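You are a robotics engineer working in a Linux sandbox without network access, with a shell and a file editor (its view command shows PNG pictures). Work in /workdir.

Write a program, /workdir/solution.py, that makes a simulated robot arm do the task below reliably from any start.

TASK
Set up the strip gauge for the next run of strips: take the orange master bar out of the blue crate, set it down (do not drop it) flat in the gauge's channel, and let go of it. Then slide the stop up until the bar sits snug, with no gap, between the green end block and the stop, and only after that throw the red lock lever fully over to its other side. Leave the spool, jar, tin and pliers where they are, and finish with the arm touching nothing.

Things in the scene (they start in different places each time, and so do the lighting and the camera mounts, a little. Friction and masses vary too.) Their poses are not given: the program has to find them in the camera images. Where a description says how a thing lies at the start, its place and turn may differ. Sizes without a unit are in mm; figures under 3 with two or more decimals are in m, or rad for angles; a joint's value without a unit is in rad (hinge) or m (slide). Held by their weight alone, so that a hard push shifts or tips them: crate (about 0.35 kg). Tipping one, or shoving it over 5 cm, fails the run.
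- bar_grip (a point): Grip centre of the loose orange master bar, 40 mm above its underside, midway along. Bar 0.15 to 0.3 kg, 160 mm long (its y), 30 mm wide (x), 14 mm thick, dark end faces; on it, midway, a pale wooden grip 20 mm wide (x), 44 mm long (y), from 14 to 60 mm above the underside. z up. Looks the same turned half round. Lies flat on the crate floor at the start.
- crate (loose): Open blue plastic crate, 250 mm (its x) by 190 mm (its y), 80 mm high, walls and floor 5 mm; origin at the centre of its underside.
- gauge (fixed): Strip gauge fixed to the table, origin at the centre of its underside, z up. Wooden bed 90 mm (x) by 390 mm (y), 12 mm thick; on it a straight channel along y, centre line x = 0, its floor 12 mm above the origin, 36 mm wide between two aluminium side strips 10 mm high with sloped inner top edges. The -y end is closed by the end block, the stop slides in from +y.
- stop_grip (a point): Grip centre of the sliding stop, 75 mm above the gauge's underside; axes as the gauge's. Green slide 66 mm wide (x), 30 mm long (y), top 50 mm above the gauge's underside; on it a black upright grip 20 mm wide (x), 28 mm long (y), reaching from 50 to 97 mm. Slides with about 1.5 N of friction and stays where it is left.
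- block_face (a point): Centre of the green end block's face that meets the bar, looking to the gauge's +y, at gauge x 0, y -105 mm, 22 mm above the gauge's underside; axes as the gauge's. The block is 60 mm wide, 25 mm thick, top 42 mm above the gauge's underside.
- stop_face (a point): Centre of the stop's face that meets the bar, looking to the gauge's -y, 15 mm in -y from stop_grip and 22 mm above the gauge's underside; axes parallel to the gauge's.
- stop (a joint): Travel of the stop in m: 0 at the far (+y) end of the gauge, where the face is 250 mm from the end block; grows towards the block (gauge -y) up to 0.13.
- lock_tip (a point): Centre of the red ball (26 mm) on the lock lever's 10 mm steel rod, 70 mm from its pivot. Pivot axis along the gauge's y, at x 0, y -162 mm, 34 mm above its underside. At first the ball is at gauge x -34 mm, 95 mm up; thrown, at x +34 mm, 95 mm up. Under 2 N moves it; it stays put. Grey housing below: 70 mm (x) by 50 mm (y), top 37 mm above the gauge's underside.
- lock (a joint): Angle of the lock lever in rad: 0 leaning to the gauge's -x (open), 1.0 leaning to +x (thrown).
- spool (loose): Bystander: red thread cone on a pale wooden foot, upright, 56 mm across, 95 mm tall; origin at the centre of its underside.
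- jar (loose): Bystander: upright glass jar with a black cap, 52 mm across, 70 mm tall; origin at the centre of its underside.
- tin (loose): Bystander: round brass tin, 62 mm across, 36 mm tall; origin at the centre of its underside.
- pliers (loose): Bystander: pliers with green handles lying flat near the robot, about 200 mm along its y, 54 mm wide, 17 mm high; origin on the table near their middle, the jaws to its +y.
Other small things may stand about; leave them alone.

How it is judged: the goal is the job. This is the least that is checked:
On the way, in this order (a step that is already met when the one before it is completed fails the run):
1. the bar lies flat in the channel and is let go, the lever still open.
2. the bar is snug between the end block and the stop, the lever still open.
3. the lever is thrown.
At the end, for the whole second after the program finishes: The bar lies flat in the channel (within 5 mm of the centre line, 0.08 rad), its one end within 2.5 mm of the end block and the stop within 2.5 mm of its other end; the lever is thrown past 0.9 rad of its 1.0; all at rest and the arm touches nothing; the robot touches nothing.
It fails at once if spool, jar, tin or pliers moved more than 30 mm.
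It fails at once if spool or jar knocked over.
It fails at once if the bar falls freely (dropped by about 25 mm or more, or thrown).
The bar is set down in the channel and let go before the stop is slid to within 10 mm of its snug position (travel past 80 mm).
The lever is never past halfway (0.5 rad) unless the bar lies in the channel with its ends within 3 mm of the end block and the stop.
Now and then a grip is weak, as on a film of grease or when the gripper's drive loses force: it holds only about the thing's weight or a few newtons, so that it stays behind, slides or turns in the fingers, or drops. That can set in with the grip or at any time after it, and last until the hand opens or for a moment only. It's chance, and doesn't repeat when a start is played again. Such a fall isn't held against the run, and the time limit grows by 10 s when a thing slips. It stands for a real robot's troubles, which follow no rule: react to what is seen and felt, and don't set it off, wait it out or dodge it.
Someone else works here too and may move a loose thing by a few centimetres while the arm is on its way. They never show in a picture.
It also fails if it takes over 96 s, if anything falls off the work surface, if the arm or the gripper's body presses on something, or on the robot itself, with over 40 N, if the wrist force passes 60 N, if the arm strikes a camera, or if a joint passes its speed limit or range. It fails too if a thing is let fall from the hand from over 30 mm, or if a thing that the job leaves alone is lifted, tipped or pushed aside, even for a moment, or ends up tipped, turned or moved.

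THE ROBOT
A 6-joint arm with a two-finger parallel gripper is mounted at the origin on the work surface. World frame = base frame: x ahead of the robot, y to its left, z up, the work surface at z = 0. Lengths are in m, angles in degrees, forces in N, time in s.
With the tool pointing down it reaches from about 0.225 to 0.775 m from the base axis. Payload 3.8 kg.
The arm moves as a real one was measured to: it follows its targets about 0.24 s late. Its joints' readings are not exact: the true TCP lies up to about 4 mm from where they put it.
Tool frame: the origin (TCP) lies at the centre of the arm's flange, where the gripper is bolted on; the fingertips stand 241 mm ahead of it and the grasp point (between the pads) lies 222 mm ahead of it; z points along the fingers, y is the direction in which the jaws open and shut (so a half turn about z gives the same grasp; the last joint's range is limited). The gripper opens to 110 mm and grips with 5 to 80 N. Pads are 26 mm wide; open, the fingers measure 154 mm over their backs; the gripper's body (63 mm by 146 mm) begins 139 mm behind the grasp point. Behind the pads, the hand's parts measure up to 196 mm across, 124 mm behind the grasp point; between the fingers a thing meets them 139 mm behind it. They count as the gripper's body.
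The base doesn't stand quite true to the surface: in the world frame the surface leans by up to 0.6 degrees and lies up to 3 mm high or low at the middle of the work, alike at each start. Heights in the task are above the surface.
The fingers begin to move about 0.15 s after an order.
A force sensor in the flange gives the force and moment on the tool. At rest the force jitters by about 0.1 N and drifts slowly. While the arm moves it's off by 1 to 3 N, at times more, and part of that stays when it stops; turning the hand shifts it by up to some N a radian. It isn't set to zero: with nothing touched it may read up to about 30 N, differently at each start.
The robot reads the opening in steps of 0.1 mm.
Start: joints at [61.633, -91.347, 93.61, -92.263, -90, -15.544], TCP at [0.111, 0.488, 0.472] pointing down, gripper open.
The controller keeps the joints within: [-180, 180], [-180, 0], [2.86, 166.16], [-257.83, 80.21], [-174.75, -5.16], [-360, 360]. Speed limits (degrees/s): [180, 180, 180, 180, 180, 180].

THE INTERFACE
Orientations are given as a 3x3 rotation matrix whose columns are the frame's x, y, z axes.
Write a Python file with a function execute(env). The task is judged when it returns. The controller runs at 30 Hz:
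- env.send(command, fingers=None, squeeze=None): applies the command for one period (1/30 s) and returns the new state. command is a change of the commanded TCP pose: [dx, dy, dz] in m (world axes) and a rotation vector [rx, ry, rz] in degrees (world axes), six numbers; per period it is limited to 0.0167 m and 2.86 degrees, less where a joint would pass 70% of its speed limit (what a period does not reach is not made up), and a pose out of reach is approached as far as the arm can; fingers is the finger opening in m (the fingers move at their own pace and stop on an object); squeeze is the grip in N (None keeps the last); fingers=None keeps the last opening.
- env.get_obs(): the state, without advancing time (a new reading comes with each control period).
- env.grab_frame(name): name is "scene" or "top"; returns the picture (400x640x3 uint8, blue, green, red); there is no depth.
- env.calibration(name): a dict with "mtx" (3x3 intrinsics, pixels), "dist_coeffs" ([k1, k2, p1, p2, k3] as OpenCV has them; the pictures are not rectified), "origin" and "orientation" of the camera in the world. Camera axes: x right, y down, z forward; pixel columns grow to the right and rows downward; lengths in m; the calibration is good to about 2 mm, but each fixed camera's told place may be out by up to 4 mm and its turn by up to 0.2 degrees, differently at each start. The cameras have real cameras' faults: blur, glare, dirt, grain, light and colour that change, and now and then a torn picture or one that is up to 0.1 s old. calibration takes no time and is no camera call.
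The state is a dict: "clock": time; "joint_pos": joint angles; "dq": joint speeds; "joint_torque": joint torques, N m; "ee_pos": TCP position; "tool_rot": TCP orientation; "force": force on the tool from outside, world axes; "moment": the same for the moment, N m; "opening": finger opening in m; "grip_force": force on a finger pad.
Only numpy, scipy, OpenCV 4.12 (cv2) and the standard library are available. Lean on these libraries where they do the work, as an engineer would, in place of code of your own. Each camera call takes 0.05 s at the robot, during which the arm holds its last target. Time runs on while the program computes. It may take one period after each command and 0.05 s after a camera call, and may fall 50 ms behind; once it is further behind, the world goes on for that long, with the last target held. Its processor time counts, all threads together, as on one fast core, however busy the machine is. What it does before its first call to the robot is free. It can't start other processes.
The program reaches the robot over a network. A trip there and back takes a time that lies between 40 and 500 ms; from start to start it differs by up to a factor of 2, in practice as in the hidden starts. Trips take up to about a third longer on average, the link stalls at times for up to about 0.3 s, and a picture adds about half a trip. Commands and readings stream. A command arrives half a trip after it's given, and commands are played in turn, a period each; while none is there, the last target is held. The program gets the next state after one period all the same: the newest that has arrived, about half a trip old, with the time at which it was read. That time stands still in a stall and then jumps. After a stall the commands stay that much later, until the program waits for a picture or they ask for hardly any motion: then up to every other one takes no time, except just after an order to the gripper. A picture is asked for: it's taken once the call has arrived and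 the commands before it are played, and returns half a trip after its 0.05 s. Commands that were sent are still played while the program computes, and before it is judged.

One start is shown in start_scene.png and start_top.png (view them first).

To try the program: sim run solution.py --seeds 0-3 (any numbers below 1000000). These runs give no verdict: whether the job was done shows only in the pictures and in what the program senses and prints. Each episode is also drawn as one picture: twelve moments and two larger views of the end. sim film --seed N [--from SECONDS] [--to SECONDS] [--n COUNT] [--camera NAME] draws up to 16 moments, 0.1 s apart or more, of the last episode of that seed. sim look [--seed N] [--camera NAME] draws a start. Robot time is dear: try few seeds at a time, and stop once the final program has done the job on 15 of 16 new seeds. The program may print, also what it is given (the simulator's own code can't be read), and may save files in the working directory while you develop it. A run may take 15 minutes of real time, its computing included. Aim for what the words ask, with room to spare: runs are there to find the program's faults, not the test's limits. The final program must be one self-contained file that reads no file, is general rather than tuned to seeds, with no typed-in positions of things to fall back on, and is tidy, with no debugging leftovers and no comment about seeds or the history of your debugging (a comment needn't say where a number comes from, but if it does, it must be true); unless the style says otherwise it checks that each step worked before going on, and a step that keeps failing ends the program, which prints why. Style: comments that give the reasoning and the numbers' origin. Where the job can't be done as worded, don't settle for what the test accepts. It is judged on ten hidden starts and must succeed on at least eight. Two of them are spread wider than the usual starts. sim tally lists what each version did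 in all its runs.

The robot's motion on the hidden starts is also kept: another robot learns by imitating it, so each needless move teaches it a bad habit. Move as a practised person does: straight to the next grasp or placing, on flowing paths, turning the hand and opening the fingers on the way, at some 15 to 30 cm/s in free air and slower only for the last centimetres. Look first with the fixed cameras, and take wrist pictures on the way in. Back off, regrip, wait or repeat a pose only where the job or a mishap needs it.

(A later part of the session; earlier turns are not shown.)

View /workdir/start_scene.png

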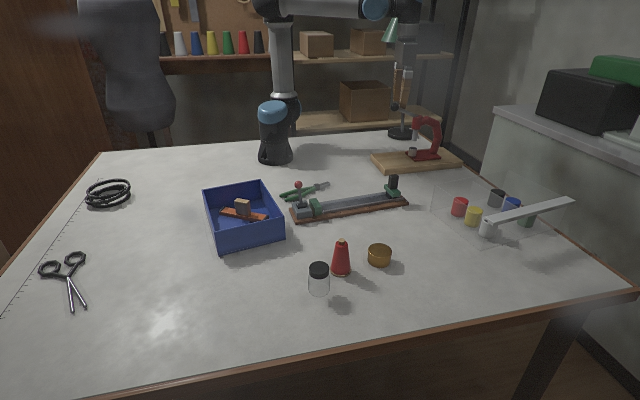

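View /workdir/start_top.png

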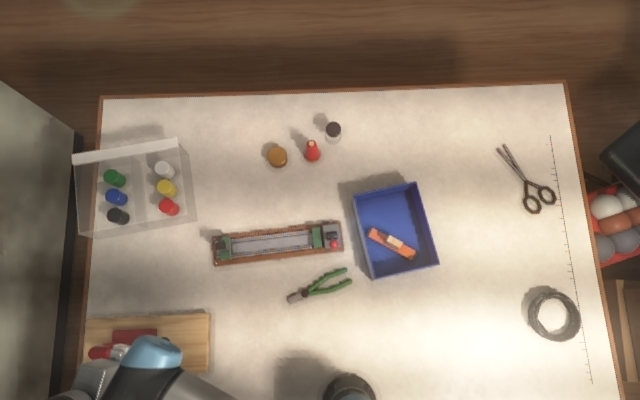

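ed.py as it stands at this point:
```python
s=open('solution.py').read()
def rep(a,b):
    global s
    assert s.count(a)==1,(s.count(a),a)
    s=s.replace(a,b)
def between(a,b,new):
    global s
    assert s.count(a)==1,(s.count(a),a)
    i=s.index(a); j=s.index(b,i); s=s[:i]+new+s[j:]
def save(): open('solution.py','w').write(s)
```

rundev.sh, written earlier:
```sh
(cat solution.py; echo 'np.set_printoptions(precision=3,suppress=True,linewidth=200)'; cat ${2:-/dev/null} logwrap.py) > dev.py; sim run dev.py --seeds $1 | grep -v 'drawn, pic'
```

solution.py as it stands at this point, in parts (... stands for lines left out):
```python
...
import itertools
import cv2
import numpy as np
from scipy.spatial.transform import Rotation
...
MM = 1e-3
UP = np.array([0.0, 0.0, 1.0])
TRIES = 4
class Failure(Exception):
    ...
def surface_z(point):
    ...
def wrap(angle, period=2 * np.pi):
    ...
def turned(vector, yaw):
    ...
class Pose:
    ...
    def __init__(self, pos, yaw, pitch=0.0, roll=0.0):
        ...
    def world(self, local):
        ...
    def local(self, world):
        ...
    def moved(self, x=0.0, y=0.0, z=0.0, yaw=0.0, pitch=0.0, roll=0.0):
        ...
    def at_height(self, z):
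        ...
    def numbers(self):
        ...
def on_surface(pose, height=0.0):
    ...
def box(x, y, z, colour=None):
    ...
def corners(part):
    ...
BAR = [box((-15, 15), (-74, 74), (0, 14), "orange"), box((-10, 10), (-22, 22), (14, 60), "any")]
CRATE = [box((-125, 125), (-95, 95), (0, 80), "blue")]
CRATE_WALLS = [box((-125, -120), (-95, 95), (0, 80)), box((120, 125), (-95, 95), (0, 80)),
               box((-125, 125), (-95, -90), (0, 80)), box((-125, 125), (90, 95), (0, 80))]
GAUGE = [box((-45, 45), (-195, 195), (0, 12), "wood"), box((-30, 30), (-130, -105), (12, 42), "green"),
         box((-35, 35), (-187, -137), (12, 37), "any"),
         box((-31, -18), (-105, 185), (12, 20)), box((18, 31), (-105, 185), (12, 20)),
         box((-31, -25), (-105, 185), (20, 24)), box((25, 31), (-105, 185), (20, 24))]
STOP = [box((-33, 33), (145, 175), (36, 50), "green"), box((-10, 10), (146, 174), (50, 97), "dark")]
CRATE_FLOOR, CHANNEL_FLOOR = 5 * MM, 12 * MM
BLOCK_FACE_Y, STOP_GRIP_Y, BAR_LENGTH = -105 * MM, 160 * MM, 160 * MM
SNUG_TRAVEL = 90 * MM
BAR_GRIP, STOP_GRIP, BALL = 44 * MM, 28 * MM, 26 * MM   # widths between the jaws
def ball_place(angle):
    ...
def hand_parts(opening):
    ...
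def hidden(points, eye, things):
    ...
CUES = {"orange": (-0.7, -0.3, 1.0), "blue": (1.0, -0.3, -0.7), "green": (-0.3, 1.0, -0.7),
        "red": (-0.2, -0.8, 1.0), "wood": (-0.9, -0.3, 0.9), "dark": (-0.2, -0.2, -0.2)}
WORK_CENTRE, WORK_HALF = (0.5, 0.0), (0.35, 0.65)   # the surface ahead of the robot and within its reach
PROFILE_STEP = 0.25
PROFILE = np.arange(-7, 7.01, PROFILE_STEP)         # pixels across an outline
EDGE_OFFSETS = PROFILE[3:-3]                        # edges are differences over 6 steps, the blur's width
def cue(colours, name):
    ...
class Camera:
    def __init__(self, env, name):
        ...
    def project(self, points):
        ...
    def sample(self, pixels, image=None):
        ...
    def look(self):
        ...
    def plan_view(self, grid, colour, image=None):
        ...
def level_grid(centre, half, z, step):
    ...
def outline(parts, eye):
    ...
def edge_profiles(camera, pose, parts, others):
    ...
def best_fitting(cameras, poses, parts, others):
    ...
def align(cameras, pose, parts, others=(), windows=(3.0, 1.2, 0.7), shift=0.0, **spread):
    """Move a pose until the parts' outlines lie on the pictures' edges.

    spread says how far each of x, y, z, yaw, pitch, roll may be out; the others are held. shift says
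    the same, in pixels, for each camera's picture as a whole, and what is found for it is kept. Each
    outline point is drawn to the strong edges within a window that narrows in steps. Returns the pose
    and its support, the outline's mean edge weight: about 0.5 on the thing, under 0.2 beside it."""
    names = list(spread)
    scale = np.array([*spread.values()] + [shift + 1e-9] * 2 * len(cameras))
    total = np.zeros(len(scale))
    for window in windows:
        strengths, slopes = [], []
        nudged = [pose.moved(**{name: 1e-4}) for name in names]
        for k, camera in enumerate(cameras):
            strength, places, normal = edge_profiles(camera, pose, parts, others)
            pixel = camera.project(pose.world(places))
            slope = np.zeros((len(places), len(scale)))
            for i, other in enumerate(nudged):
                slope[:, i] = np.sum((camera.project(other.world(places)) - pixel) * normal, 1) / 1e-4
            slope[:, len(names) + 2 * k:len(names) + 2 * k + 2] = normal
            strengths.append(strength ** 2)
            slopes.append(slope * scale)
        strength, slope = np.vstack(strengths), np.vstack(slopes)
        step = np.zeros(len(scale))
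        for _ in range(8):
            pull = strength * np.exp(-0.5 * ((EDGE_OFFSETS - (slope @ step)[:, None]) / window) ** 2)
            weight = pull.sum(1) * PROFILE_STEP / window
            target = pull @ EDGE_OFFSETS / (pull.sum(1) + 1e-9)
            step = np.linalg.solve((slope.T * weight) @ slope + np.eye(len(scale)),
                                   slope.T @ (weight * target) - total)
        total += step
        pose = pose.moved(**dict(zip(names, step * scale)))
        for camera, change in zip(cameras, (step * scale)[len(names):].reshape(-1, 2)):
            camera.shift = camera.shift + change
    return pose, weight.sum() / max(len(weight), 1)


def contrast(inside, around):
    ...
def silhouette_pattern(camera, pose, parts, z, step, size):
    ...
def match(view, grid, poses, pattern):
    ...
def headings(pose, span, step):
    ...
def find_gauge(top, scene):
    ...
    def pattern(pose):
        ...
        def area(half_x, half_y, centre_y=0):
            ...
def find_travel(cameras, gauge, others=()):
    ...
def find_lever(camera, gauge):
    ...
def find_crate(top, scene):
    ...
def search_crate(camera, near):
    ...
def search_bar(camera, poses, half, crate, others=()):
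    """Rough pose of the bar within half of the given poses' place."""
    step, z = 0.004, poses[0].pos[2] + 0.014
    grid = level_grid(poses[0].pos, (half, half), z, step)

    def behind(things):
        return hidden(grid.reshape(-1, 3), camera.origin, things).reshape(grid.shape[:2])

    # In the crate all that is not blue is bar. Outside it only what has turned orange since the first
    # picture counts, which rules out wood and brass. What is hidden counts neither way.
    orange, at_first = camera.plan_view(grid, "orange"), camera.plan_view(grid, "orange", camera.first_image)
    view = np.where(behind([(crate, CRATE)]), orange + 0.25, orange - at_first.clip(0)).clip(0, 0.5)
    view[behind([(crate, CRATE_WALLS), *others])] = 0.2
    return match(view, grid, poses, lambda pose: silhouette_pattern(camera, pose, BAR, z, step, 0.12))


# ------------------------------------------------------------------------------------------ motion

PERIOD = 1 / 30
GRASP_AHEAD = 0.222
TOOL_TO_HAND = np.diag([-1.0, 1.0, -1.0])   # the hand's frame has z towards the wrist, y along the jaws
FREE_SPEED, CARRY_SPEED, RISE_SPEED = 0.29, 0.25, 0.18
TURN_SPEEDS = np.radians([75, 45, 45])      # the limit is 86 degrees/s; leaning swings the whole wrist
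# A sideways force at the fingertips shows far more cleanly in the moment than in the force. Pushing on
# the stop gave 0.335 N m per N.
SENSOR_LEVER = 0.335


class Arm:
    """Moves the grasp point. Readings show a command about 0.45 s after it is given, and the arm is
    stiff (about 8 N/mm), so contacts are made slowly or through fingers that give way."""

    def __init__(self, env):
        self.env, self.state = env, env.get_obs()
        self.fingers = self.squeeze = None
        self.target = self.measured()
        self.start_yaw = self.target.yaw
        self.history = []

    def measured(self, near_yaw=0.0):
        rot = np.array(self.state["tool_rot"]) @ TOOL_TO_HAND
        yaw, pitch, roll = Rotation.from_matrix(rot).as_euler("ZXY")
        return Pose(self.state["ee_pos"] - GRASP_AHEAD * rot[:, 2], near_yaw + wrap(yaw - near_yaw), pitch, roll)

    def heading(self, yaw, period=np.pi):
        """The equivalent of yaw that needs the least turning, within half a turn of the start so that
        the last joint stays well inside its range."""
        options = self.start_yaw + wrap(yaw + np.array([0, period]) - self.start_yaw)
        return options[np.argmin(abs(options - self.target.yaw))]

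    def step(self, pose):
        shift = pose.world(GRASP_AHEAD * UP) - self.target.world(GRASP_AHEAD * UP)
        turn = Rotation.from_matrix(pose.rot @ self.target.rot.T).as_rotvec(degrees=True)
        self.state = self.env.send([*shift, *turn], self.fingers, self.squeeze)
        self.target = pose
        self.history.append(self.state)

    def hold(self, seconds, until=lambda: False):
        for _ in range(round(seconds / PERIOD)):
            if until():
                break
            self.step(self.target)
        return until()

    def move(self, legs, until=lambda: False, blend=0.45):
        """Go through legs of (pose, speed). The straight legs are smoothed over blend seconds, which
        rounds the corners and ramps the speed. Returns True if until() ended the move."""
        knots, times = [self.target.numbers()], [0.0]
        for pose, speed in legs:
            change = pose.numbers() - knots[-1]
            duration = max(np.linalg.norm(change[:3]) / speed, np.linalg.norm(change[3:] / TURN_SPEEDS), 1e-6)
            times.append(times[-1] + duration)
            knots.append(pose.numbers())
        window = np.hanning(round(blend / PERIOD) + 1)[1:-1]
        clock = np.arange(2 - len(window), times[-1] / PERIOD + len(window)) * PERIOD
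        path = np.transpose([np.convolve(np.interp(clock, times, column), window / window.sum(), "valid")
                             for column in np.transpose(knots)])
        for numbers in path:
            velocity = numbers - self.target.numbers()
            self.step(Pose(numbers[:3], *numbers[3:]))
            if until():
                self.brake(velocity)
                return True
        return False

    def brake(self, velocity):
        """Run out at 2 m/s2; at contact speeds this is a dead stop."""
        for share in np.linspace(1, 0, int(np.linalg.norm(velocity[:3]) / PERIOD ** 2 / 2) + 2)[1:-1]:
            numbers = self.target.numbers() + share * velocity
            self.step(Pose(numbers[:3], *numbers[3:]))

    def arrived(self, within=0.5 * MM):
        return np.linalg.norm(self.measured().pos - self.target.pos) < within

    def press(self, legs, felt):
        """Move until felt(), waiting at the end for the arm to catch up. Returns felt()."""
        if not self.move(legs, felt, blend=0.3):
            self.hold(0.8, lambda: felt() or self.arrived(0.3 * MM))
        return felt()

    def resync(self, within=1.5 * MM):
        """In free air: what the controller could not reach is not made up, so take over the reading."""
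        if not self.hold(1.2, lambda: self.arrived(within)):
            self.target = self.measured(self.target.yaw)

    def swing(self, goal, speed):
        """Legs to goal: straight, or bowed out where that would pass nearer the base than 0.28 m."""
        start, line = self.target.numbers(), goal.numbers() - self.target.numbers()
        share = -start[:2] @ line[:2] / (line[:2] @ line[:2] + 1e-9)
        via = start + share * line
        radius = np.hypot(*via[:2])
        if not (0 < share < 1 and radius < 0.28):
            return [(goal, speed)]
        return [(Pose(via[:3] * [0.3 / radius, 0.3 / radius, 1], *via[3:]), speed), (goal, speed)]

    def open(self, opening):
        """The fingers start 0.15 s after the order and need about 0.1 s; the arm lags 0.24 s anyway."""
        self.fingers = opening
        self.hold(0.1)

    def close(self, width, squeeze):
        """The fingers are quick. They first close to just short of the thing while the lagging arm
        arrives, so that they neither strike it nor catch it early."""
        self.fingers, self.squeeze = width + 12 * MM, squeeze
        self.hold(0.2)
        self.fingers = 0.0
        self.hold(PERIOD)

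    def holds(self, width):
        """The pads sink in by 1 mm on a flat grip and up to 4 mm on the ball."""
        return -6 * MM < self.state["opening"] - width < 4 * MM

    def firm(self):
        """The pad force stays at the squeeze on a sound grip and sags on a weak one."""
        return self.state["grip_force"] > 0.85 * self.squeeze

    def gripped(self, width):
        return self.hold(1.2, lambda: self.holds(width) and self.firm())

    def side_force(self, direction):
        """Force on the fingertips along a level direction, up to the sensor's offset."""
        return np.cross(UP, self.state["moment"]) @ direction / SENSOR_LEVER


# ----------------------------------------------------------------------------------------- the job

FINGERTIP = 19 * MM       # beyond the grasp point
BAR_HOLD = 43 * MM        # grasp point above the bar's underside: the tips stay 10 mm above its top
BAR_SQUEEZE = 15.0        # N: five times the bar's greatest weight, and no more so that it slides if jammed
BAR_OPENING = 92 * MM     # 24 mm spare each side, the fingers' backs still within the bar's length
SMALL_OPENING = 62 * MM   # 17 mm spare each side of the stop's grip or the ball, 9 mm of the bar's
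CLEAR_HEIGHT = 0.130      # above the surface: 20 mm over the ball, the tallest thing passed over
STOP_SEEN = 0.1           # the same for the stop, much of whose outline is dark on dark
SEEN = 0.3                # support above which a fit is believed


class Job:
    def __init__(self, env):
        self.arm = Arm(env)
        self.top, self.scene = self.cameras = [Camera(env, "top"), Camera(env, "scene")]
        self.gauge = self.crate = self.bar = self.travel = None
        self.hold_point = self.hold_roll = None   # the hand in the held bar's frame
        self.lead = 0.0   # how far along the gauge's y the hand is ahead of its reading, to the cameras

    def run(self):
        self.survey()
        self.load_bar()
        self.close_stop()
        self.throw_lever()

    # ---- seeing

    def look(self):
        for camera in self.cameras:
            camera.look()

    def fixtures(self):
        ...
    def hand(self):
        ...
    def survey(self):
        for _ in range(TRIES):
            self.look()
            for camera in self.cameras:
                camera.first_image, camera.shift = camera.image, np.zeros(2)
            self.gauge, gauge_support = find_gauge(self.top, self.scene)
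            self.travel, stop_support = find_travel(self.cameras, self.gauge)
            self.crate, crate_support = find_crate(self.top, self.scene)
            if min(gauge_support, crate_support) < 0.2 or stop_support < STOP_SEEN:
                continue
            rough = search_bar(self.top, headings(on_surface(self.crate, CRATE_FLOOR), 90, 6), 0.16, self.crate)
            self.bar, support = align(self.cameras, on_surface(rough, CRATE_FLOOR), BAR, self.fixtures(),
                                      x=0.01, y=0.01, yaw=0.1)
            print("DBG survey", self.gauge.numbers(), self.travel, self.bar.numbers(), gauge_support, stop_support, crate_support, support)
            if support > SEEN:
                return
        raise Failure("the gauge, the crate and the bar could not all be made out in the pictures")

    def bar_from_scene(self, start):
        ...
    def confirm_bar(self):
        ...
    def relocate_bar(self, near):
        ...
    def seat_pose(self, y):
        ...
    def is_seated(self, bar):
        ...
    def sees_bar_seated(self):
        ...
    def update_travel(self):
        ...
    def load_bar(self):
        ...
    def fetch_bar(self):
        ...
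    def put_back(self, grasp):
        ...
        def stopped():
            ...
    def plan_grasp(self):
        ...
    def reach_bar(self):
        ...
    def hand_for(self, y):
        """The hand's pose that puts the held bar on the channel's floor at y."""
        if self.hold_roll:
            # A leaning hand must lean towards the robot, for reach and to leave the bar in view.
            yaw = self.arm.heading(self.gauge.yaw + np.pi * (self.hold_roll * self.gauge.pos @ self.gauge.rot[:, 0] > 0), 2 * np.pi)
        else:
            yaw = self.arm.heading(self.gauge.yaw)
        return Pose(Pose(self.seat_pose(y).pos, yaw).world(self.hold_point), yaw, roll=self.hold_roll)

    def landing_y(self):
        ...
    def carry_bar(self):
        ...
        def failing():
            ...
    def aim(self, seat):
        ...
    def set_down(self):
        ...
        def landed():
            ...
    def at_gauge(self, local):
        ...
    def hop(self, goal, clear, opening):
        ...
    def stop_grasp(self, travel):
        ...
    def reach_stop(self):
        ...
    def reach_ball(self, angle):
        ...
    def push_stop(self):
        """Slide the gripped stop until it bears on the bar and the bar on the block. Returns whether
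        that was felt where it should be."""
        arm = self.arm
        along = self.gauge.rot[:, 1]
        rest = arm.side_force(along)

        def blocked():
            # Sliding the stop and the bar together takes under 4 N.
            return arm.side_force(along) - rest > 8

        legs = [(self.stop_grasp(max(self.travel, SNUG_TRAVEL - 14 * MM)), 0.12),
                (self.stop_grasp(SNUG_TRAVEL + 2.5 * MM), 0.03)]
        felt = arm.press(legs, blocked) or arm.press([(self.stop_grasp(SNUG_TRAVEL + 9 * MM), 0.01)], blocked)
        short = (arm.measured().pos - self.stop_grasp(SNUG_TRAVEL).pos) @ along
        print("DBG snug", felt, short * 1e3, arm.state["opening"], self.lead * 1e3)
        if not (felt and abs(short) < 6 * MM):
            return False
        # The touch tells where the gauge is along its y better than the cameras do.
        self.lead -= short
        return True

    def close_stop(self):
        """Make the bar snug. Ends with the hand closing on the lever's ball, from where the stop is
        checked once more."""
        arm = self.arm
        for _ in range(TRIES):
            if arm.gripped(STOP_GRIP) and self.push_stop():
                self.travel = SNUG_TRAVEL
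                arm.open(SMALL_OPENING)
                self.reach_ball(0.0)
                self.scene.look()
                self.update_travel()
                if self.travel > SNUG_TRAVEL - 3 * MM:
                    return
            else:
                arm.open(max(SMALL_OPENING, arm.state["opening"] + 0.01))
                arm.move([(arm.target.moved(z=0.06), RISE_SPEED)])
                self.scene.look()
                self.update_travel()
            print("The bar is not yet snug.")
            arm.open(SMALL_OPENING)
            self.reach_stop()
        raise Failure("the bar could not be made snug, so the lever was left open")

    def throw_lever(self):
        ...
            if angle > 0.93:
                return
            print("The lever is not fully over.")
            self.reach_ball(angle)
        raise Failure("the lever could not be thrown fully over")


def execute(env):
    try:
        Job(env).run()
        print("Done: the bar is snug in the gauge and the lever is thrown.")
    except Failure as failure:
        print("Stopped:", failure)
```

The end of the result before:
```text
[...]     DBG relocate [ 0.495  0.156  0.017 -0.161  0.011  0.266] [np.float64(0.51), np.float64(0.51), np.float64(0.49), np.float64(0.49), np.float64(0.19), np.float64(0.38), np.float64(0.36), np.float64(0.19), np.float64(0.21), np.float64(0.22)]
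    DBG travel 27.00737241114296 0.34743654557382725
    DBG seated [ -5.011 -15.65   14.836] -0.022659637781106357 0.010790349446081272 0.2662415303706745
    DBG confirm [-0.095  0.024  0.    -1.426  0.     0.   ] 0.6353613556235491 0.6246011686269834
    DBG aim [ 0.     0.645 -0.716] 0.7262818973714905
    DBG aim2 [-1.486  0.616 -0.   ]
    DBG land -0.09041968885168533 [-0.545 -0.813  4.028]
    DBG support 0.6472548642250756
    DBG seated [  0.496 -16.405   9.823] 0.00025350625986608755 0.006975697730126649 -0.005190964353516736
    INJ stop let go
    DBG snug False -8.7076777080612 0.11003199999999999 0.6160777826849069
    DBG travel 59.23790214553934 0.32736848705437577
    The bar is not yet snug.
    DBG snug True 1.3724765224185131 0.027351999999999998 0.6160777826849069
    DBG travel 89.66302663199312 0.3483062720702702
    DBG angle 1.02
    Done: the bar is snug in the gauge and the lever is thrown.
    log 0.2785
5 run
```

```bash
cd /workdir; sed -i '/print("DBG/d' solution.py; python3 - <<'E'
from ed import *
rep("min(gauge_support, crate_support) < 0.2","min(gauge_support, crate_support) < SEEN / 2")
rep("abs(short) < 6 * MM","abs(short) < 8 * MM")
rep('''        Job(env).run()
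''','''        job.run()
''')
rep('''def execute(env):
''','''def execute(env):
    job = Job(env)
''')
rep('''        print("Stopped:", failure)
''','''        print("Stopped:", failure)
        job.withdraw()
''')
rep('''    # ---- seeing
''','''    def withdraw(self):
        """After giving up: let go and lift clear, unless that would drop the bar."""
        arm = self.arm
        arm.hold(0.7)
        if not arm.holds(BAR_GRIP):
            arm.open(SMALL_OPENING)
            arm.move([(arm.target.at_height(CLEAR_HEIGHT + 0.04), RISE_SPEED)])

    # ---- seeing
''')
rep('''                self.travel = SNUG_TRAVEL
''','''                self.travel, self.bar = SNUG_TRAVEL, self.seat_pose(BLOCK_FACE_Y + BAR_LENGTH / 2)
''')
rep('''            yaw = self.arm.heading(self.gauge.yaw + np.pi * (self.hold_roll * self.gauge.pos @ self.gauge.rot[:, 0] > 0), 2 * np.pi)
''','''            outwards = self.hold_roll * self.gauge.pos @ self.gauge.rot[:, 0] > 0
            yaw = self.arm.heading(self.gauge.yaw + np.pi * outwards, 2 * np.pi)
''')
save()
E
awk 'length>120{print FILENAME": "FNR": "length}' solution.py; sed -n '345,$p' solution.py
```

```text
solution.py: 844: 122
    inside, outside = (camera.plan_view(centres[:, None] + radius * circle, "red").clip(0, 0.5).mean(1)
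                       for radius in (0.35 * BALL, 0.65 * BALL))
    return angles[np.argmax(inside - outside)]


def find_crate(top, scene):
    """The crate is by far the largest blue patch."""
    grid = level_grid(WORK_CENTRE, WORK_HALF, 0.045, 0.005)
    blue = cv2.morphologyEx((top.plan_view(grid, "blue") > 0.14).astype(np.uint8), cv2.MORPH_OPEN, np.ones((3, 3)))
    contours = cv2.findContours(blue, cv2.RETR_EXTERNAL, cv2.CHAIN_APPROX_NONE)[0]
    if not contours:
        return None, 0.0
    columns, rows = max(contours, key=cv2.contourArea)[:, 0].T
    centre, size, angle = cv2.minAreaRect(grid[rows, columns, :2].astype(np.float32))
    pose = Pose([*centre, 0], np.radians(angle + 90 * (size[0] < size[1])))
    return align([top, scene], on_surface(pose), CRATE, x=0.02, y=0.02, yaw=0.1)


def search_crate(camera, near):
    """The crate's pose after it may have been moved by a few centimetres."""
    step, z = 0.008, 0.04
    grid = level_grid(near.pos, (0.3, 0.3), z, step)
    pose = match(camera.plan_view(grid, "blue").clip(0, 0.25), grid, headings(near, 20, 5),
                 lambda pose: silhouette_pattern(camera, pose, CRATE, z, step, 0.25))
    return align([camera], on_surface(pose), CRATE, x=0.02, y=0.02, yaw=0.1)[0]


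def search_bar(camera, poses, half, crate, others=()):
    """Rough pose of the bar within half of the given poses' place."""
    step, z = 0.004, poses[0].pos[2] + 0.014
    grid = level_grid(poses[0].pos, (half, half), z, step)

    def behind(things):
        return hidden(grid.reshape(-1, 3), camera.origin, things).reshape(grid.shape[:2])

    # In the crate all that is not blue is bar. Outside it only what has turned orange since the first
    # picture counts, which rules out wood and brass. What is hidden counts neither way.
    orange, at_first = camera.plan_view(grid, "orange"), camera.plan_view(grid, "orange", camera.first_image)
    view = np.where(behind([(crate, CRATE)]), orange + 0.25, orange - at_first.clip(0)).clip(0, 0.5)
    view[behind([(crate, CRATE_WALLS), *others])] = 0.2
    return match(view, grid, poses, lambda pose: silhouette_pattern(camera, pose, BAR, z, step, 0.12))


# ------------------------------------------------------------------------------------------ motion

PERIOD = 1 / 30
GRASP_AHEAD = 0.222
TOOL_TO_HAND = np.diag([-1.0, 1.0, -1.0])   # the hand's frame has z towards the wrist, y along the jaws
FREE_SPEED, CARRY_SPEED, RISE_SPEED = 0.29, 0.25, 0.18
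TURN_SPEEDS = np.radians([75, 45, 45])      # the limit is 86 degrees/s; leaning swings the whole wrist
# A sideways force at the fingertips shows far more cleanly in the moment than in the force. Pushing on
# the stop gave 0.335 N m per N.
SENSOR_LEVER = 0.335


class Arm:
    """Moves the grasp point. Readings show a command about 0.45 s after it is given, and the arm is
    stiff (about 8 N/mm), so contacts are made slowly or through fingers that give way."""

    def __init__(self, env):
        self.env, self.state = env, env.get_obs()
        self.fingers = self.squeeze = None
        self.target = self.measured()
        self.start_yaw = self.target.yaw
        self.history = []

    def measured(self, near_yaw=0.0):
        rot = np.array(self.state["tool_rot"]) @ TOOL_TO_HAND
        yaw, pitch, roll = Rotation.from_matrix(rot).as_euler("ZXY")
        return Pose(self.state["ee_pos"] - GRASP_AHEAD * rot[:, 2], near_yaw + wrap(yaw - near_yaw), pitch, roll)

    def heading(self, yaw, period=np.pi):
        """The equivalent of yaw that needs the least turning, within half a turn of the start so that
        the last joint stays well inside its range."""
        options = self.start_yaw + wrap(yaw + np.array([0, period]) - self.start_yaw)
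        return options[np.argmin(abs(options - self.target.yaw))]

    def step(self, pose):
        shift = pose.world(GRASP_AHEAD * UP) - self.target.world(GRASP_AHEAD * UP)
        turn = Rotation.from_matrix(pose.rot @ self.target.rot.T).as_rotvec(degrees=True)
        self.state = self.env.send([*shift, *turn], self.fingers, self.squeeze)
        self.target = pose
        self.history.append(self.state)

    def hold(self, seconds, until=lambda: False):
        for _ in range(round(seconds / PERIOD)):
            if until():
                break
            self.step(self.target)
        return until()

    def move(self, legs, until=lambda: False, blend=0.45):
        """Go through legs of (pose, speed). The straight legs are smoothed over blend seconds, which
        rounds the corners and ramps the speed. Returns True if until() ended the move."""
        knots, times = [self.target.numbers()], [0.0]
        for pose, speed in legs:
            change = pose.numbers() - knots[-1]
            duration = max(np.linalg.norm(change[:3]) / speed, np.linalg.norm(change[3:] / TURN_SPEEDS), 1e-6)
            times.append(times[-1] + duration)
            knots.append(pose.numbers())
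        window = np.hanning(round(blend / PERIOD) + 1)[1:-1]
        clock = np.arange(2 - len(window), times[-1] / PERIOD + len(window)) * PERIOD
        path = np.transpose([np.convolve(np.interp(clock, times, column), window / window.sum(), "valid")
                             for column in np.transpose(knots)])
        for numbers in path:
            velocity = numbers - self.target.numbers()
            self.step(Pose(numbers[:3], *numbers[3:]))
            if until():
                self.brake(velocity)
                return True
        return False

    def brake(self, velocity):
        """Run out at 2 m/s2; at contact speeds this is a dead stop."""
        for share in np.linspace(1, 0, int(np.linalg.norm(velocity[:3]) / PERIOD ** 2 / 2) + 2)[1:-1]:
            numbers = self.target.numbers() + share * velocity
            self.step(Pose(numbers[:3], *numbers[3:]))

    def arrived(self, within=0.5 * MM):
        return np.linalg.norm(self.measured().pos - self.target.pos) < within

    def press(self, legs, felt):
        """Move until felt(), waiting at the end for the arm to catch up. Returns felt()."""
        if not self.move(legs, felt, blend=0.3):
            self.hold(0.8, lambda: felt() or self.arrived(0.3 * MM))
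        return felt()

    def resync(self, within=1.5 * MM):
        """In free air: what the controller could not reach is not made up, so take over the reading."""
        if not self.hold(1.2, lambda: self.arrived(within)):
            self.target = self.measured(self.target.yaw)

    def swing(self, goal, speed):
        """Legs to goal: straight, or bowed out where that would pass nearer the base than 0.28 m."""
        start, line = self.target.numbers(), goal.numbers() - self.target.numbers()
        share = -start[:2] @ line[:2] / (line[:2] @ line[:2] + 1e-9)
        via = start + share * line
        radius = np.hypot(*via[:2])
        if not (0 < share < 1 and radius < 0.28):
            return [(goal, speed)]
        return [(Pose(via[:3] * [0.3 / radius, 0.3 / radius, 1], *via[3:]), speed), (goal, speed)]

    def open(self, opening):
        """The fingers start 0.15 s after the order and need about 0.1 s; the arm lags 0.24 s anyway."""
        self.fingers = opening
        self.hold(0.1)

    def close(self, width, squeeze):
        """The fingers are quick. They first close to just short of the thing while the lagging arm
        arrives, so that they neither strike it nor catch it early."""
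        self.fingers, self.squeeze = width + 12 * MM, squeeze
        self.hold(0.2)
        self.fingers = 0.0
        self.hold(PERIOD)

    def holds(self, width):
        """The pads sink in by 1 mm on a flat grip and up to 4 mm on the ball."""
        return -6 * MM < self.state["opening"] - width < 4 * MM

    def firm(self):
        """The pad force stays at the squeeze on a sound grip and sags on a weak one."""
        return self.state["grip_force"] > 0.85 * self.squeeze

    def gripped(self, width):
        return self.hold(1.2, lambda: self.holds(width) and self.firm())

    def side_force(self, direction):
        """Force on the fingertips along a level direction, up to the sensor's offset."""
        return np.cross(UP, self.state["moment"]) @ direction / SENSOR_LEVER


# ----------------------------------------------------------------------------------------- the job

FINGERTIP = 19 * MM       # beyond the grasp point
BAR_HOLD = 43 * MM        # grasp point above the bar's underside: the tips stay 10 mm above its top
BAR_SQUEEZE = 15.0        # N: five times the bar's greatest weight, and no more so that it slides if jammed
BAR_OPENING = 92 * MM     # 24 mm spare each side, the fingers' backs still within the bar's length
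SMALL_OPENING = 62 * MM   # 17 mm spare each side of the stop's grip or the ball, 9 mm of the bar's
CLEAR_HEIGHT = 0.130      # above the surface: 20 mm over the ball, the tallest thing passed over
STOP_SEEN = 0.1           # the same for the stop, much of whose outline is dark on dark
SEEN = 0.3                # support above which a fit is believed


class Job:
    def __init__(self, env):
        self.arm = Arm(env)
        self.top, self.scene = self.cameras = [Camera(env, "top"), Camera(env, "scene")]
        self.gauge = self.crate = self.bar = self.travel = None
        self.hold_point = self.hold_roll = None   # the hand in the held bar's frame
        self.lead = 0.0   # how far along the gauge's y the hand is ahead of its reading, to the cameras

    def run(self):
        self.survey()
        self.load_bar()
        self.close_stop()
        self.throw_lever()

    def withdraw(self):
        """After giving up: let go and lift clear, unless that would drop the bar."""
        arm = self.arm
        arm.hold(0.7)
        if not arm.holds(BAR_GRIP):
            arm.open(SMALL_OPENING)
            arm.move([(arm.target.at_height(CLEAR_HEIGHT + 0.04), RISE_SPEED)])

    # ---- seeing

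    def look(self):
        for camera in self.cameras:
            camera.look()

    def fixtures(self):
        return [(self.crate, CRATE_WALLS), (self.gauge, GAUGE)]

    def hand(self):
        return self.arm.target, hand_parts(self.arm.state["opening"])

    def survey(self):
        for _ in range(TRIES):
            self.look()
            for camera in self.cameras:
                camera.first_image, camera.shift = camera.image, np.zeros(2)
            self.gauge, gauge_support = find_gauge(self.top, self.scene)
            self.travel, stop_support = find_travel(self.cameras, self.gauge)
            self.crate, crate_support = find_crate(self.top, self.scene)
            if min(gauge_support, crate_support) < SEEN / 2 or stop_support < STOP_SEEN:
                continue
            rough = search_bar(self.top, headings(on_surface(self.crate, CRATE_FLOOR), 90, 6), 0.16, self.crate)
            self.bar, support = align(self.cameras, on_surface(rough, CRATE_FLOOR), BAR, self.fixtures(),
                                      x=0.01, y=0.01, yaw=0.1)
            if support > SEEN:
                return
        raise Failure("the gauge, the crate and the bar could not all be made out in the pictures")

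    def bar_from_scene(self, start):
        return align([self.scene], start, BAR, self.fixtures(), windows=(2.0, 1.0, 0.7), x=0.006, y=0.006, yaw=0.05)

    def confirm_bar(self):
        """With the hand above the bar, see whether it has been moved, and follow it if so. Returns
        False if the scene camera alone cannot tell where it is."""
        before, support_before = self.bar_from_scene(self.bar)
        self.scene.look()
        now, support = self.bar_from_scene(self.bar)
        if np.linalg.norm(now.pos - before.pos) < 2.5 * MM and support > 0.75 * support_before:
            return True
        self.crate = search_crate(self.scene, self.crate)
        rough = search_bar(self.scene, headings(self.bar, 42, 6), 0.18, self.crate, [self.hand()])
        now, support = self.bar_from_scene(self.bar_from_scene(rough)[0])
        if support > 0.4:
            self.bar = now
        return support > 0.4

    def relocate_bar(self, near):
        """Step aside so that both cameras see the place, and find the bar however it has come to lie."""
        arm = self.arm
        arm.open(BAR_OPENING)
        # The forearm trails on the clockwise side of the hand, so that way a short step is enough.
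        for aside in (-0.25, 0.4):
            post = Pose(turned(near, aside / np.hypot(*near[:2])), arm.target.yaw).at_height(CLEAR_HEIGHT + 0.04)
            arm.move([(arm.target.at_height(post.pos[2]), RISE_SPEED), *arm.swing(post, FREE_SPEED)])
            arm.resync()
            self.look()
            self.crate = search_crate(self.scene, self.crate)
            fits = []
            for roll, span, height in ((0.0, 90, 5 * MM), (np.pi / 2, 180, 20 * MM)):
                poses = headings(on_surface(Pose(near, 0.0, roll=roll), height), span, 8)
                rough = search_bar(self.top, poses, 0.22, self.crate, [self.hand()])
                # The top camera leaves the height open; the scene camera settles it.
                ray = self.top.origin - rough.pos
                for rise in np.arange(0, 0.05, 0.012):
                    start = Pose(rough.pos + rise * ray / ray[2], rough.yaw, roll=roll)
                    fits.append(align(self.cameras, start, BAR, self.fixtures(), windows=(3.0, 2.0, 1.2, 0.7),
                                      x=0.01, y=0.01, z=0.01, yaw=0.1, pitch=0.1, roll=0.15))
            self.bar, support = max(fits, key=lambda fit: fit[1])
            if support > SEEN:
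                self.update_travel()   # a falling bar may have knocked the stop
                return
        raise Failure("the bar was lost and could not be found again")

    def seat_pose(self, y):
        return self.gauge.moved(y=y, z=CHANNEL_FLOOR)

    def is_seated(self, bar):
        """Whether a pose is one of lying flat between the strips. With one edge on a strip's ledge the
        bar would be rolled by 0.27 rad and 4 mm high; with one end on it, pitched by 0.05 rad."""
        x, _, z = self.gauge.local(bar.pos)
        return (abs(x) < 6 * MM and z - CHANNEL_FLOOR < 3.5 * MM and abs(bar.roll) < 0.15
                and abs(bar.pitch) < 0.04 and abs(wrap(bar.yaw - self.gauge.yaw, np.pi)) < 0.06)

    def sees_bar_seated(self):
        self.scene.look()
        others = [(self.gauge, GAUGE), self.hand()]
        poses = [self.bar.moved(y=y) for y in np.arange(-0.012, 0.0121, 0.004)]
        bar, support = align([self.scene], poses[best_fitting([self.scene], poses, BAR, others)], BAR, others,
                             windows=(2.0, 1.0, 0.7), x=0.002, y=0.005, z=0.003, yaw=0.01, pitch=0.03, roll=0.1)
        return self.is_seated(bar) and support > SEEN

    def update_travel(self):
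        travel, support = find_travel([self.scene], self.gauge, [(self.bar, BAR), self.hand()])
< truncated lines 301-304 >
...he bar

    def load_bar(self):
        """Bring the bar into the channel. Ends with the hand closing on the stop's grip, from where
        the bar is checked."""
        for _ in range(TRIES):
            lost_at = self.fetch_bar()
            if lost_at is None:
                self.reach_stop()
                if self.sees_bar_seated():
                    return
                print("The bar does not seem to lie flat in the channel.")
                lost_at = self.bar.pos
            self.relocate_bar(lost_at)
            if self.is_seated(self.bar):
                self.reach_stop()
                return
        raise Failure("the bar could not be brought to lie flat in the channel")

    def fetch_bar(self):
        """Pick the bar up, carry it over and set it down. Returns None, or where it was lost."""
        arm = self.arm
        grasp = None
        for _ in range(TRIES):
            grasp = grasp or self.reach_bar()
            if grasp is None:
                print("The bar is not where it was seen.")
                return self.bar.pos
            arm.close(BAR_GRIP, BAR_SQUEEZE)
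            if arm.gripped(BAR_GRIP) and self.carry_bar():
                return None if self.set_down() else self.bar.pos
            print("The grip on the bar did not hold.")
            if np.linalg.norm((arm.target.pos - grasp.pos)[:2]) > 0.01:
                return arm.measured().pos
            if not self.put_back(grasp):
                grasp = None
        raise Failure("the grip on the bar keeps failing")

    def put_back(self, grasp):
        """Lower a weakly held bar to where it came from and loosen the fingers, to take it afresh.
        Returns False if it is no longer between them."""
        arm = self.arm
        rest = arm.state["force"][2]

        def stopped():
            return arm.state["force"][2] - rest > 8 or not arm.holds(BAR_GRIP)

        # Had the bar dropped, the shut fingers would meet the top of its grip 36 mm above the grasp.
        # So the hand goes no lower than that until the late readings show that it is still held.
        if arm.target.pos[2] > grasp.pos[2] + 0.030:
            arm.press([(grasp.moved(z=0.038), 0.15)], stopped)
        if not stopped():
            arm.move([(grasp, 0.04)], stopped, blend=0.2)
            arm.hold(0.3, stopped)
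        if not arm.holds(BAR_GRIP):
            return False
        arm.open(SMALL_OPENING)
        arm.hold(1.0, lambda: arm.holds(SMALL_OPENING))
        arm.move([(grasp, 0.08)], blend=0.2)
        return True

    def plan_grasp(self):
        """The hand's pose on the bar's grip, and the opening to go in with.

        A bar that has fallen on its side is taken with the hand leaning part of the way, as far as the
        crate and the gauge allow, and set down with it leaning the rest of the way to the other side."""
        yaw = self.arm.heading(self.bar.yaw)
        sign = np.sign(np.cos(yaw - self.bar.yaw))
        bar = Pose(self.bar.pos, yaw, sign * self.bar.pitch, sign * self.bar.roll)
        if abs(bar.roll) < 0.6:
            self.hold_point, self.hold_roll = BAR_HOLD * UP, 0.0
            return Pose(bar.world(self.hold_point), yaw, bar.pitch, bar.roll), BAR_OPENING
        parts = hand_parts(SMALL_OPENING)
        edges = np.vstack([np.linspace(corners(part)[::2], corners(part)[1::2], 25).reshape(-1, 3) for part in parts])
        for share in (0.5, 0.4, 0.3):
            grasp = Pose(bar.world(BAR_HOLD * UP), yaw, bar.pitch, share * bar.roll)
            underside = bar.world(corners(BAR[0]))[:, 2].min()
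            grasp = grasp.moved(z=max(0, underside + 3 * MM - grasp.world(edges)[:, 2].min()))
            # The hand comes straight down, so it is in the clear if all of it can be seen from above.
            if not hidden(grasp.world(edges), grasp.pos + 100 * UP, self.fixtures()).any():
                self.hold_point, self.hold_roll = bar.local(grasp.pos), grasp.roll - bar.roll
                return grasp, SMALL_OPENING
        raise Failure("the bar has fallen on its side where the hand cannot get at its grip")

    def reach_bar(self):
        """Bring the open fingers round the bar's grip. Returns the hand's pose, or None if the bar
        has gone from the scene camera's sight."""
        arm = self.arm
        grasp, arm.fingers = self.plan_grasp()
        # The last look is taken as late as can be, the fingertips 25 mm over the crate's rim.
        hover = grasp.at_height(max(0.125, grasp.pos[2] + 0.06))
        far = np.linalg.norm((arm.target.pos - hover.pos)[:2]) > 0.03
        legs = arm.swing(hover.at_height(CLEAR_HEIGHT + 0.04), FREE_SPEED) if far else []
        arm.move([*legs, (hover, RISE_SPEED)])
        if not self.confirm_bar():
            return None
        arm.resync(8 * MM)
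        grasp = self.plan_grasp()[0]
        arm.move([(grasp.at_height(hover.pos[2]), 0.12), (grasp.moved(z=0.02), 0.15), (grasp, 0.08)], blend=0.35)
        return grasp

    def hand_for(self, y):
        """The hand's pose that puts the held bar on the channel's floor at y."""
        if self.hold_roll:
            # A leaning hand must lean towards the robot, for reach and to leave the bar in view.
            outwards = self.hold_roll * self.gauge.pos @ self.gauge.rot[:, 0] > 0
            yaw = self.arm.heading(self.gauge.yaw + np.pi * outwards, 2 * np.pi)
        else:
            yaw = self.arm.heading(self.gauge.yaw)
        return Pose(Pose(self.seat_pose(y).pos, yaw).world(self.hold_point), yaw, roll=self.hold_roll)

    def landing_y(self):
        """10 mm off the end block, less if the stop is near; the stop pushes the bar home later."""
        return BLOCK_FACE_Y + BAR_LENGTH / 2 + min(10 * MM, (SNUG_TRAVEL - self.travel) / 2)

    def carry_bar(self):
        """Up, over and down to 60 mm above the channel's floor, where the fingertips would still clear
        the bar if it fell onto the gauge. Returns whether the bar is still held."""
        arm = self.arm
        seat = self.hand_for(self.landing_y())
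        high = CLEAR_HEIGHT + self.hold_point[2]
        start = arm.target

        def failing():
            # A grip that weakens on the way up is given up. Further on, the channel is as near.
            rising = np.linalg.norm((arm.target.pos - start.pos)[:2]) < 1 * MM
            return not arm.holds(BAR_GRIP) or (rising and not arm.firm())

        if arm.move([(start.moved(z=0.01), 0.08), (start.at_height(high), RISE_SPEED),
                     (seat.at_height(high), CARRY_SPEED), (seat.moved(z=0.06), 0.15)], failing, blend=0.5):
            return False
        arm.resync()
        return arm.holds(BAR_GRIP)

    def aim(self, seat):
        """Correct the seat by where the scene camera sees the held bar.

        That camera cannot tell a bar that hangs low from one that is nearer to it. The height is known
        from the grasp, so a small offset is taken as sideways; a larger one means the bar has slid in
        the fingers (or was taken up from its side), and is taken as height."""
        arm = self.arm
        self.scene.look()
        expected = self.seat_pose(self.landing_y())
        expected.pos += arm.measured().pos - seat.pos
        others = [(self.gauge, GAUGE), self.hand()]
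        poses = [expected.moved(z=-sag) for sag in np.arange(-0.008, 0.037, 0.004)]
        seen, support = align([self.scene], poses[best_fitting([self.scene], poses, BAR, others)], BAR, others,
                              windows=(2.0, 1.0, 0.7), y=0.006, z=0.005, yaw=0.01)
        if support < SEEN:
            return seat
        offset = expected.local(seen.pos)
        if abs(offset[2]) < 10 * MM and not self.hold_roll:
            # Judged by where the top camera later saw it lie, a well-centred bar looks 2.2 mm low
            # here, and 0.6 of the remaining offset is real.
            ray = expected.local(self.scene.origin)
            offset -= (offset[2] + 2.2 * MM) * ray / ray[2]
            offset *= [0.6, 0.6, 0]
        self.lead = offset[1]
        return Pose(seat.pos - expected.rot @ offset, seat.yaw, roll=seat.roll)

    def set_down(self):
        """Lower the bar until it bears on the channel's floor and let go. If it lands high, on a
        strip, shift it towards the middle and land again."""
        arm = self.arm
        seat = self.aim(self.hand_for(self.landing_y()))
        self.bar = self.seat_pose(self.landing_y())
        across = self.gauge.rot[:, 0]
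        rest = {key: np.mean([state[key] for state in arm.history[-4:]], 0) for key in ("force", "moment")}

        def landed():
            return arm.state["force"][2] - rest["force"][2] > 4 or not arm.holds(BAR_GRIP)

        heights, side = [], 0
        for _ in range(TRIES + 1):
            # The delay lets a landing on a strip build up 2.5 to 4 N for each mm/s.
            if not arm.press([(seat.moved(z=14 * MM), 0.09), (seat.moved(z=-0.3 * MM), 0.009)], landed):
                arm.press([(seat.moved(z=-6 * MM), 0.005)], landed)
            touch = arm.measured(seat.yaw)
            height = touch.pos[2] - seat.pos[2]
            # Strips stop the bar 8 to 12 mm high. Higher still, it has slid down in the fingers; it is
            # let go where it rests and the cameras judge it.
            if height < max([4.5 * MM] + [h - 6 * MM for h in heights]) or height > 15 * MM or not arm.holds(BAR_GRIP):
                held = arm.holds(BAR_GRIP)
                arm.open(SMALL_OPENING)
                return held
            arm.history.clear()
            arm.move([(seat.moved(z=15 * MM), 0.05)], blend=0.15)
            arm.hold(0.8, lambda: not landed())
            peak = max(arm.history, key=lambda state: state["force"][2])
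            lever = (peak["moment"] - rest["moment"]) @ self.gauge.rot[:, 1] / (peak["force"] - rest["force"])[2]
            # Moment per newton pressed was under 0.03 m on the strip nearer the robot and over 0.08 m
            # on the far one; the common part comes from the arm's flexing, so it turns with the arm.
            neutral = 0.05 * across @ seat.pos / np.hypot(*seat.pos[:2])
            went_uphill = heights and height > heights[-1] + 1.5 * MM
            side = -side if went_uphill else np.sign(neutral - lever)
            heights.append(height)
            # The ledge lies 3 to 7 mm off the middle, the slope 7 to 11 mm.
            seat = Pose(seat.pos + side * (4.5 * MM if height < 10 * MM else 8.5 * MM) * across, seat.yaw, roll=seat.roll)
        raise Failure("the bar keeps landing on a side strip")

    # ---- the stop and the lever

    def at_gauge(self, local):
        return Pose(self.gauge.world(local - np.array([0, self.lead, 0])), self.arm.heading(self.gauge.yaw))

    def hop(self, goal, clear, opening):
        """From one grip to the next, the fingertips passing clear above the gauge's underside."""
        arm = self.arm
        z = self.gauge.pos[2] + clear + FINGERTIP
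        arm.fingers = opening
        arm.move([(arm.target.at_height(max(z, arm.target.pos[2])), RISE_SPEED), (goal.at_height(z), CARRY_SPEED),
                  (goal, 0.11)], blend=0.4)

    def stop_grasp(self, travel):
        # 82 mm up keeps the fingertips 13 mm above the slide.
        return self.at_gauge([0, STOP_GRIP_Y - travel, 0.082])

    def reach_stop(self):
        self.hop(self.stop_grasp(self.travel), 0.120, SMALL_OPENING)
        # A finger gives way at twice the squeeze, which caps the push on the bar at 20 N.
        self.arm.close(STOP_GRIP, 10.0)

    def reach_ball(self, angle):
        self.hop(self.at_gauge(ball_place(angle) + 4 * MM * UP), 0.125, SMALL_OPENING)
        # Under 2 N moves the lever; at its end the ball slides between the pads at under 10 N.
        self.arm.close(BALL, 8.0)

    def push_stop(self):
        """Slide the gripped stop until it bears on the bar and the bar on the block. Returns whether
        that was felt where it should be."""
        arm = self.arm
        along = self.gauge.rot[:, 1]
        rest = arm.side_force(along)

        def blocked():
            # Sliding the stop and the bar together takes under 4 N.
            return arm.side_force(along) - rest > 8

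        legs = [(self.stop_grasp(max(self.travel, SNUG_TRAVEL - 14 * MM)), 0.12),
                (self.stop_grasp(SNUG_TRAVEL + 2.5 * MM), 0.03)]
        felt = arm.press(legs, blocked) or arm.press([(self.stop_grasp(SNUG_TRAVEL + 9 * MM), 0.01)], blocked)
        short = (arm.measured().pos - self.stop_grasp(SNUG_TRAVEL).pos) @ along
        if not (felt and abs(short) < 8 * MM):
            return False
        # The touch tells where the gauge is along its y better than the cameras do.
        self.lead -= short
        return True

    def close_stop(self):
        """Make the bar snug. Ends with the hand closing on the lever's ball, from where the stop is
        checked once more."""
        arm = self.arm
        for _ in range(TRIES):
            if arm.gripped(STOP_GRIP) and self.push_stop():
                self.travel, self.bar = SNUG_TRAVEL, self.seat_pose(BLOCK_FACE_Y + BAR_LENGTH / 2)
                arm.open(SMALL_OPENING)
                self.reach_ball(0.0)
                self.scene.look()
                self.update_travel()
                if self.travel > SNUG_TRAVEL - 3 * MM:
                    return
            else:
                arm.open(max(SMALL_OPENING, arm.state["opening"] + 0.01))
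                arm.move([(arm.target.moved(z=0.06), RISE_SPEED)])
                self.scene.look()
                self.update_travel()
            print("The bar is not yet snug.")
            arm.open(SMALL_OPENING)
            self.reach_stop()
        raise Failure("the bar could not be made snug, so the lever was left open")

    def throw_lever(self):
        arm, angle = self.arm, 0.0
        for _ in range(TRIES):
            if arm.gripped(BALL):
                # Follow the ball's arc to 3 mm past its end, slowing for the last centimetre.
                start = arm.target
                arm.move([(Pose(start.pos + self.gauge.rot @ (ball_place(a) - ball_place(angle)), start.yaw),
                           0.09 if a < 0.9 else 0.04) for a in np.linspace(angle, 1.04, 14)[1:]], blend=0.3)
                arm.hold(0.2)   # the arm lags more than the fingers do
            arm.open(SMALL_OPENING)
            arm.move([(arm.target.at_height(self.gauge.pos[2] + CLEAR_HEIGHT + FINGERTIP), 0.15)], blend=0.35)
            arm.hold(0.2)
            self.scene.look()
            angle = find_lever(self.scene, self.gauge)
            if angle > 0.93:
                return
            print("The lever is not fully over.")
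            self.reach_ball(angle)
        raise Failure("the lever could not be thrown fully over")


def execute(env):
    job = Job(env)
    try:
        job.run()
        print("Done: the bar is snug in the gauge and the lever is thrown.")
    except Failure as failure:
        print("Stopped:", failure)
        job.withdraw()
```

```bash
cd /workdir; python3 - <<'E'
from ed import *
rep('''STOP_SEEN = 0.1           # the same for the stop, much of whose outline is dark on dark
SEEN = 0.3                # support above which a fit is believed
''','''SEEN = 0.3                # support above which a fit is believed
STOP_SEEN = 0.1           # the same for the stop, whose dull colours give weak edges
''')
rep("20 mm over the ball, the tallest thing passed over","20 mm over the lever's ball, more over the crate and the spool")
rep("the fingers' backs still within the bar's length","the backs within the bar's length up to the crate's rim")
rep("under 0.2 beside it","about 0.2 beside it")
rep("over 0.08 m","over 0.07 m")
rep("at under 10 N.","at about 10 N.")
rep("def arrived(self, within=0.5 * MM)","def arrived(self, within)")
rep("def hop(self, goal, clear, opening):","def hop(self, goal, clear):")
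rep("        arm.fingers = opening\n        arm.move([(arm.target.at_height(max","        arm.fingers = SMALL_OPENING\n        arm.move([(arm.target.at_height(max")
rep('"""From one grip to the next, the fingertips passing clear above the gauge\'s underside."""','"""From one grip to the next; clear is the fingertips\' height above the gauge\'s underside on the way."""')
rep("0.120, SMALL_OPENING)","0.120)"); rep("0.125, SMALL_OPENING)","0.125)")
rep('''            seat = Pose(seat.pos + side * (4.5 * MM if height < 10 * MM else 8.5 * MM) * across, seat.yaw, roll=seat.roll)
''','''            shift = 4.5 * MM if height < 10 * MM else 8.5 * MM
            seat = Pose(seat.pos + side * shift * across, seat.yaw, roll=seat.roll)
''')
rep('''            touch = arm.measured(seat.yaw)
            height = touch.pos[2] - seat.pos[2]
            # Strips stop the bar 8 to 12 mm high. Higher still, it has slid down in the fingers; it is
            # let go where it rests and the cameras judge it.
            if height < max([4.5 * MM] + [h - 6 * MM for h in heights]) or height > 15 * MM or not arm.holds(BAR_GRIP):
                held = arm.holds(BAR_GRIP)
                arm.open(SMALL_OPENING)
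                return held
''','''            if not arm.holds(BAR_GRIP):
                return False
            # Strips stop the bar 8 to 12 mm high, so a landing 6 mm below an earlier one is the floor
            # too. Above 15 mm it has slid down in the fingers: it is let go where it rests, and the
            # cameras judge it.
            height = arm.measured().pos[2] - seat.pos[2]
            if height < max([4.5 * MM] + [h - 6 * MM for h in heights]) or height > 15 * MM:
                arm.open(SMALL_OPENING)
                return True
''')
rep('''shift it towards the middle and land again."""''','''shift it towards the middle and land again. Returns False if it fell from the fingers."""''')
rep('''        self.gauge = self.crate = self.bar = self.travel = None
''','''        self.gauge = self.crate = self.bar = self.travel = None
        self.bar_orange = None                    # how orange the bar looks in this light
''')
rep('''            if support > SEEN:
                return
        raise Failure("the gauge,''','''            if support > SEEN:
                self.bar_orange = self.orange_on_bar()
                return
        raise Failure("the gauge,''')
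rep('''    def bar_from_scene(''','''    def orange_on_bar(self):
        """The orange cue in the top picture along the two ends of the bar as fitted."""
        points = [[0, y * MM, 7 * MM] for y in (-65, -55, -45, 45, 55, 65)]
        return np.median(self.top.plan_view(self.bar.world([points]), "orange"))

    def bar_from_scene(''')
rep('''            if support > SEEN:
                self.update_travel()''','''            if support > SEEN and self.orange_on_bar() > 0.5 * self.bar_orange:
                self.update_travel()''')
rep('''    def confirm_bar(self):
        """With the hand above the bar, see whether it has been moved, and follow it if so. Returns
        False if the scene camera alone cannot tell where it is."""''','''    def confirm_bar(self, slipped):
        """With the hand above the bar, see whether it has been moved, and follow it if so. Returns
        False if the scene camera alone cannot tell how it lies, as when it may have toppled in a slip."""''')
rep('''            return True
        self.crate = search''','''            return True
        if slipped:
            return False
        self.crate = search''')
rep('''        for _ in range(TRIES):
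            grasp = grasp or self.reach_bar()''','''        for attempt in range(TRIES):
            grasp = grasp or self.reach_bar(slipped=attempt > 0)''')
rep("def reach_bar(self):","def reach_bar(self, slipped):")
rep("self.confirm_bar()","self.confirm_bar(slipped)")
rep("has gone from the scene camera's sight.","has to be found anew.")
save()
E
awk 'length>120{print FILENAME": "FNR": "length}' solution.py
cat >> inj_drop.py <<'E'
_ob=Job.orange_on_bar
def ob(self):
    r=_ob(self); print('orange %.2f'%r,self.bar.numbers()); return r
Job.orange_on_bar=ob
E
bash rundev.sh 22-23 inj_drop.py;bash rundev.sh 37-40 inj_drop.py
```

```text
seed 22: ran (41.57 s, 0.63 s of it while the program computed)
  peaks (forces smoothed over 0.04 s; joint_speed as a share of its limit): {'wrist_N': 21.03, 'joint_speed': 0.65}
  printed:
    orange 0.65 [ 0.548 -0.316  0.007  2.045  0.     0.   ]
    INJ drop at 0.6
    The grip on the bar did not hold.
    orange 0.58 [ 0.661 -0.022  0.02  -0.801 -0.001  1.636]
    Done: the bar is snug in the gauge and the lever is thrown.
    log 0.2555
seed 23: ran (30.84 s, 0.59 s of it while the program computed)
  peaks (forces smoothed over 0.04 s; joint_speed as a share of its limit): {'wrist_N': 4.17, 'joint_speed': 0.34}
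  printed:
    orange 0.53 [ 0.535 -0.286  0.007  4.071  0.     0.   ]
    INJ drop at 0.85
    The grip on the bar did not hold.
    orange 0.74 [ 0.616  0.113  0.032 -0.081 -0.216  0.055]
    Stopped: the bar keeps landing on a side strip
    log 0.2725
2 run
seed 37: stopped at 24.74 s: the arm or the gripper's body pressed on something with over 40 N (24.74 s, 0.82 s of it while the program computed)
  peaks (forces smoothed over 0.04 s; joint_speed as a share of its limit): {'wrist_N': 6.27, 'joint_speed': 0.42}
  printed:
    orange 0.63 [ 0.507 -0.293  0.007  1.126  0.     0.   ]
    INJ drop at 0.97
    The grip on the bar did not hold.
    orange 0.62 [ 0.509 -0.295  0.006  1.128 -0.016  0.017]
    The grip on the bar did not hold.
    orange 0.55 [ 0.418  0.06   0.02   3.049 -0.006  1.292]
seed 38: ran (15.72 s, 0.61 s of it while the program computed)
  peaks (forces smoothed over 0.04 s; joint_speed as a share of its limit): {'wrist_N': 4.81, 'joint_speed': 0.32}
  printed:
    orange 0.57 [ 0.555 -0.155  0.007 -1.202  0.     0.   ]
    INJ drop at 0.4
    The grip on the bar did not hold.
    orange 0.42 [ 0.621  0.012  0.019 -0.617  0.001  1.62 ]
    Stopped: the bar has fallen on its side where the hand cannot get at its grip
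    log 0.2587
seed 39: stopped at 31.92 s: the force at the wrist passed 60 N (31.92 s, 1.06 s of it while the program computed)
  peaks (forces smoothed over 0.04 s; joint_speed as a share of its limit): {'wrist_N': 62.81, 'joint_speed': 0.68}
  printed:
    orange 0.15 [ 0.516 -0.121  0.007  0.241  0.     0.   ]
    INJ drop at 0.4
    The grip on the bar did not hold.
    orange 0.16 [ 0.622  0.126  0.019  0.25  -0.011  1.641]
    The grip on the bar did not hold.
    The bar is not where it was seen.
    orange 0.20 [ 0.657  0.134  0.019  0.243 -0.002  1.629]
seed 40: ran (32.49 s, 0.55 s of it while the program computed)
  peaks (forces smoothed over 0.04 s; joint_speed as a share of its limit): {'wrist_N': 19.35, 'joint_speed': 0.42}
  printed:
    orange 0.66 [ 0.514 -0.278  0.007  2.536  0.     0.   ]
    INJ drop at 0.85
    The grip on the bar did not hold.
    orange 0.72 [ 0.599  0.052  0.029 -0.216 -0.181 -0.02 ]
    Done: the bar is snug in the gauge and the lever is thrown.
    log 0.2665
4 run
```

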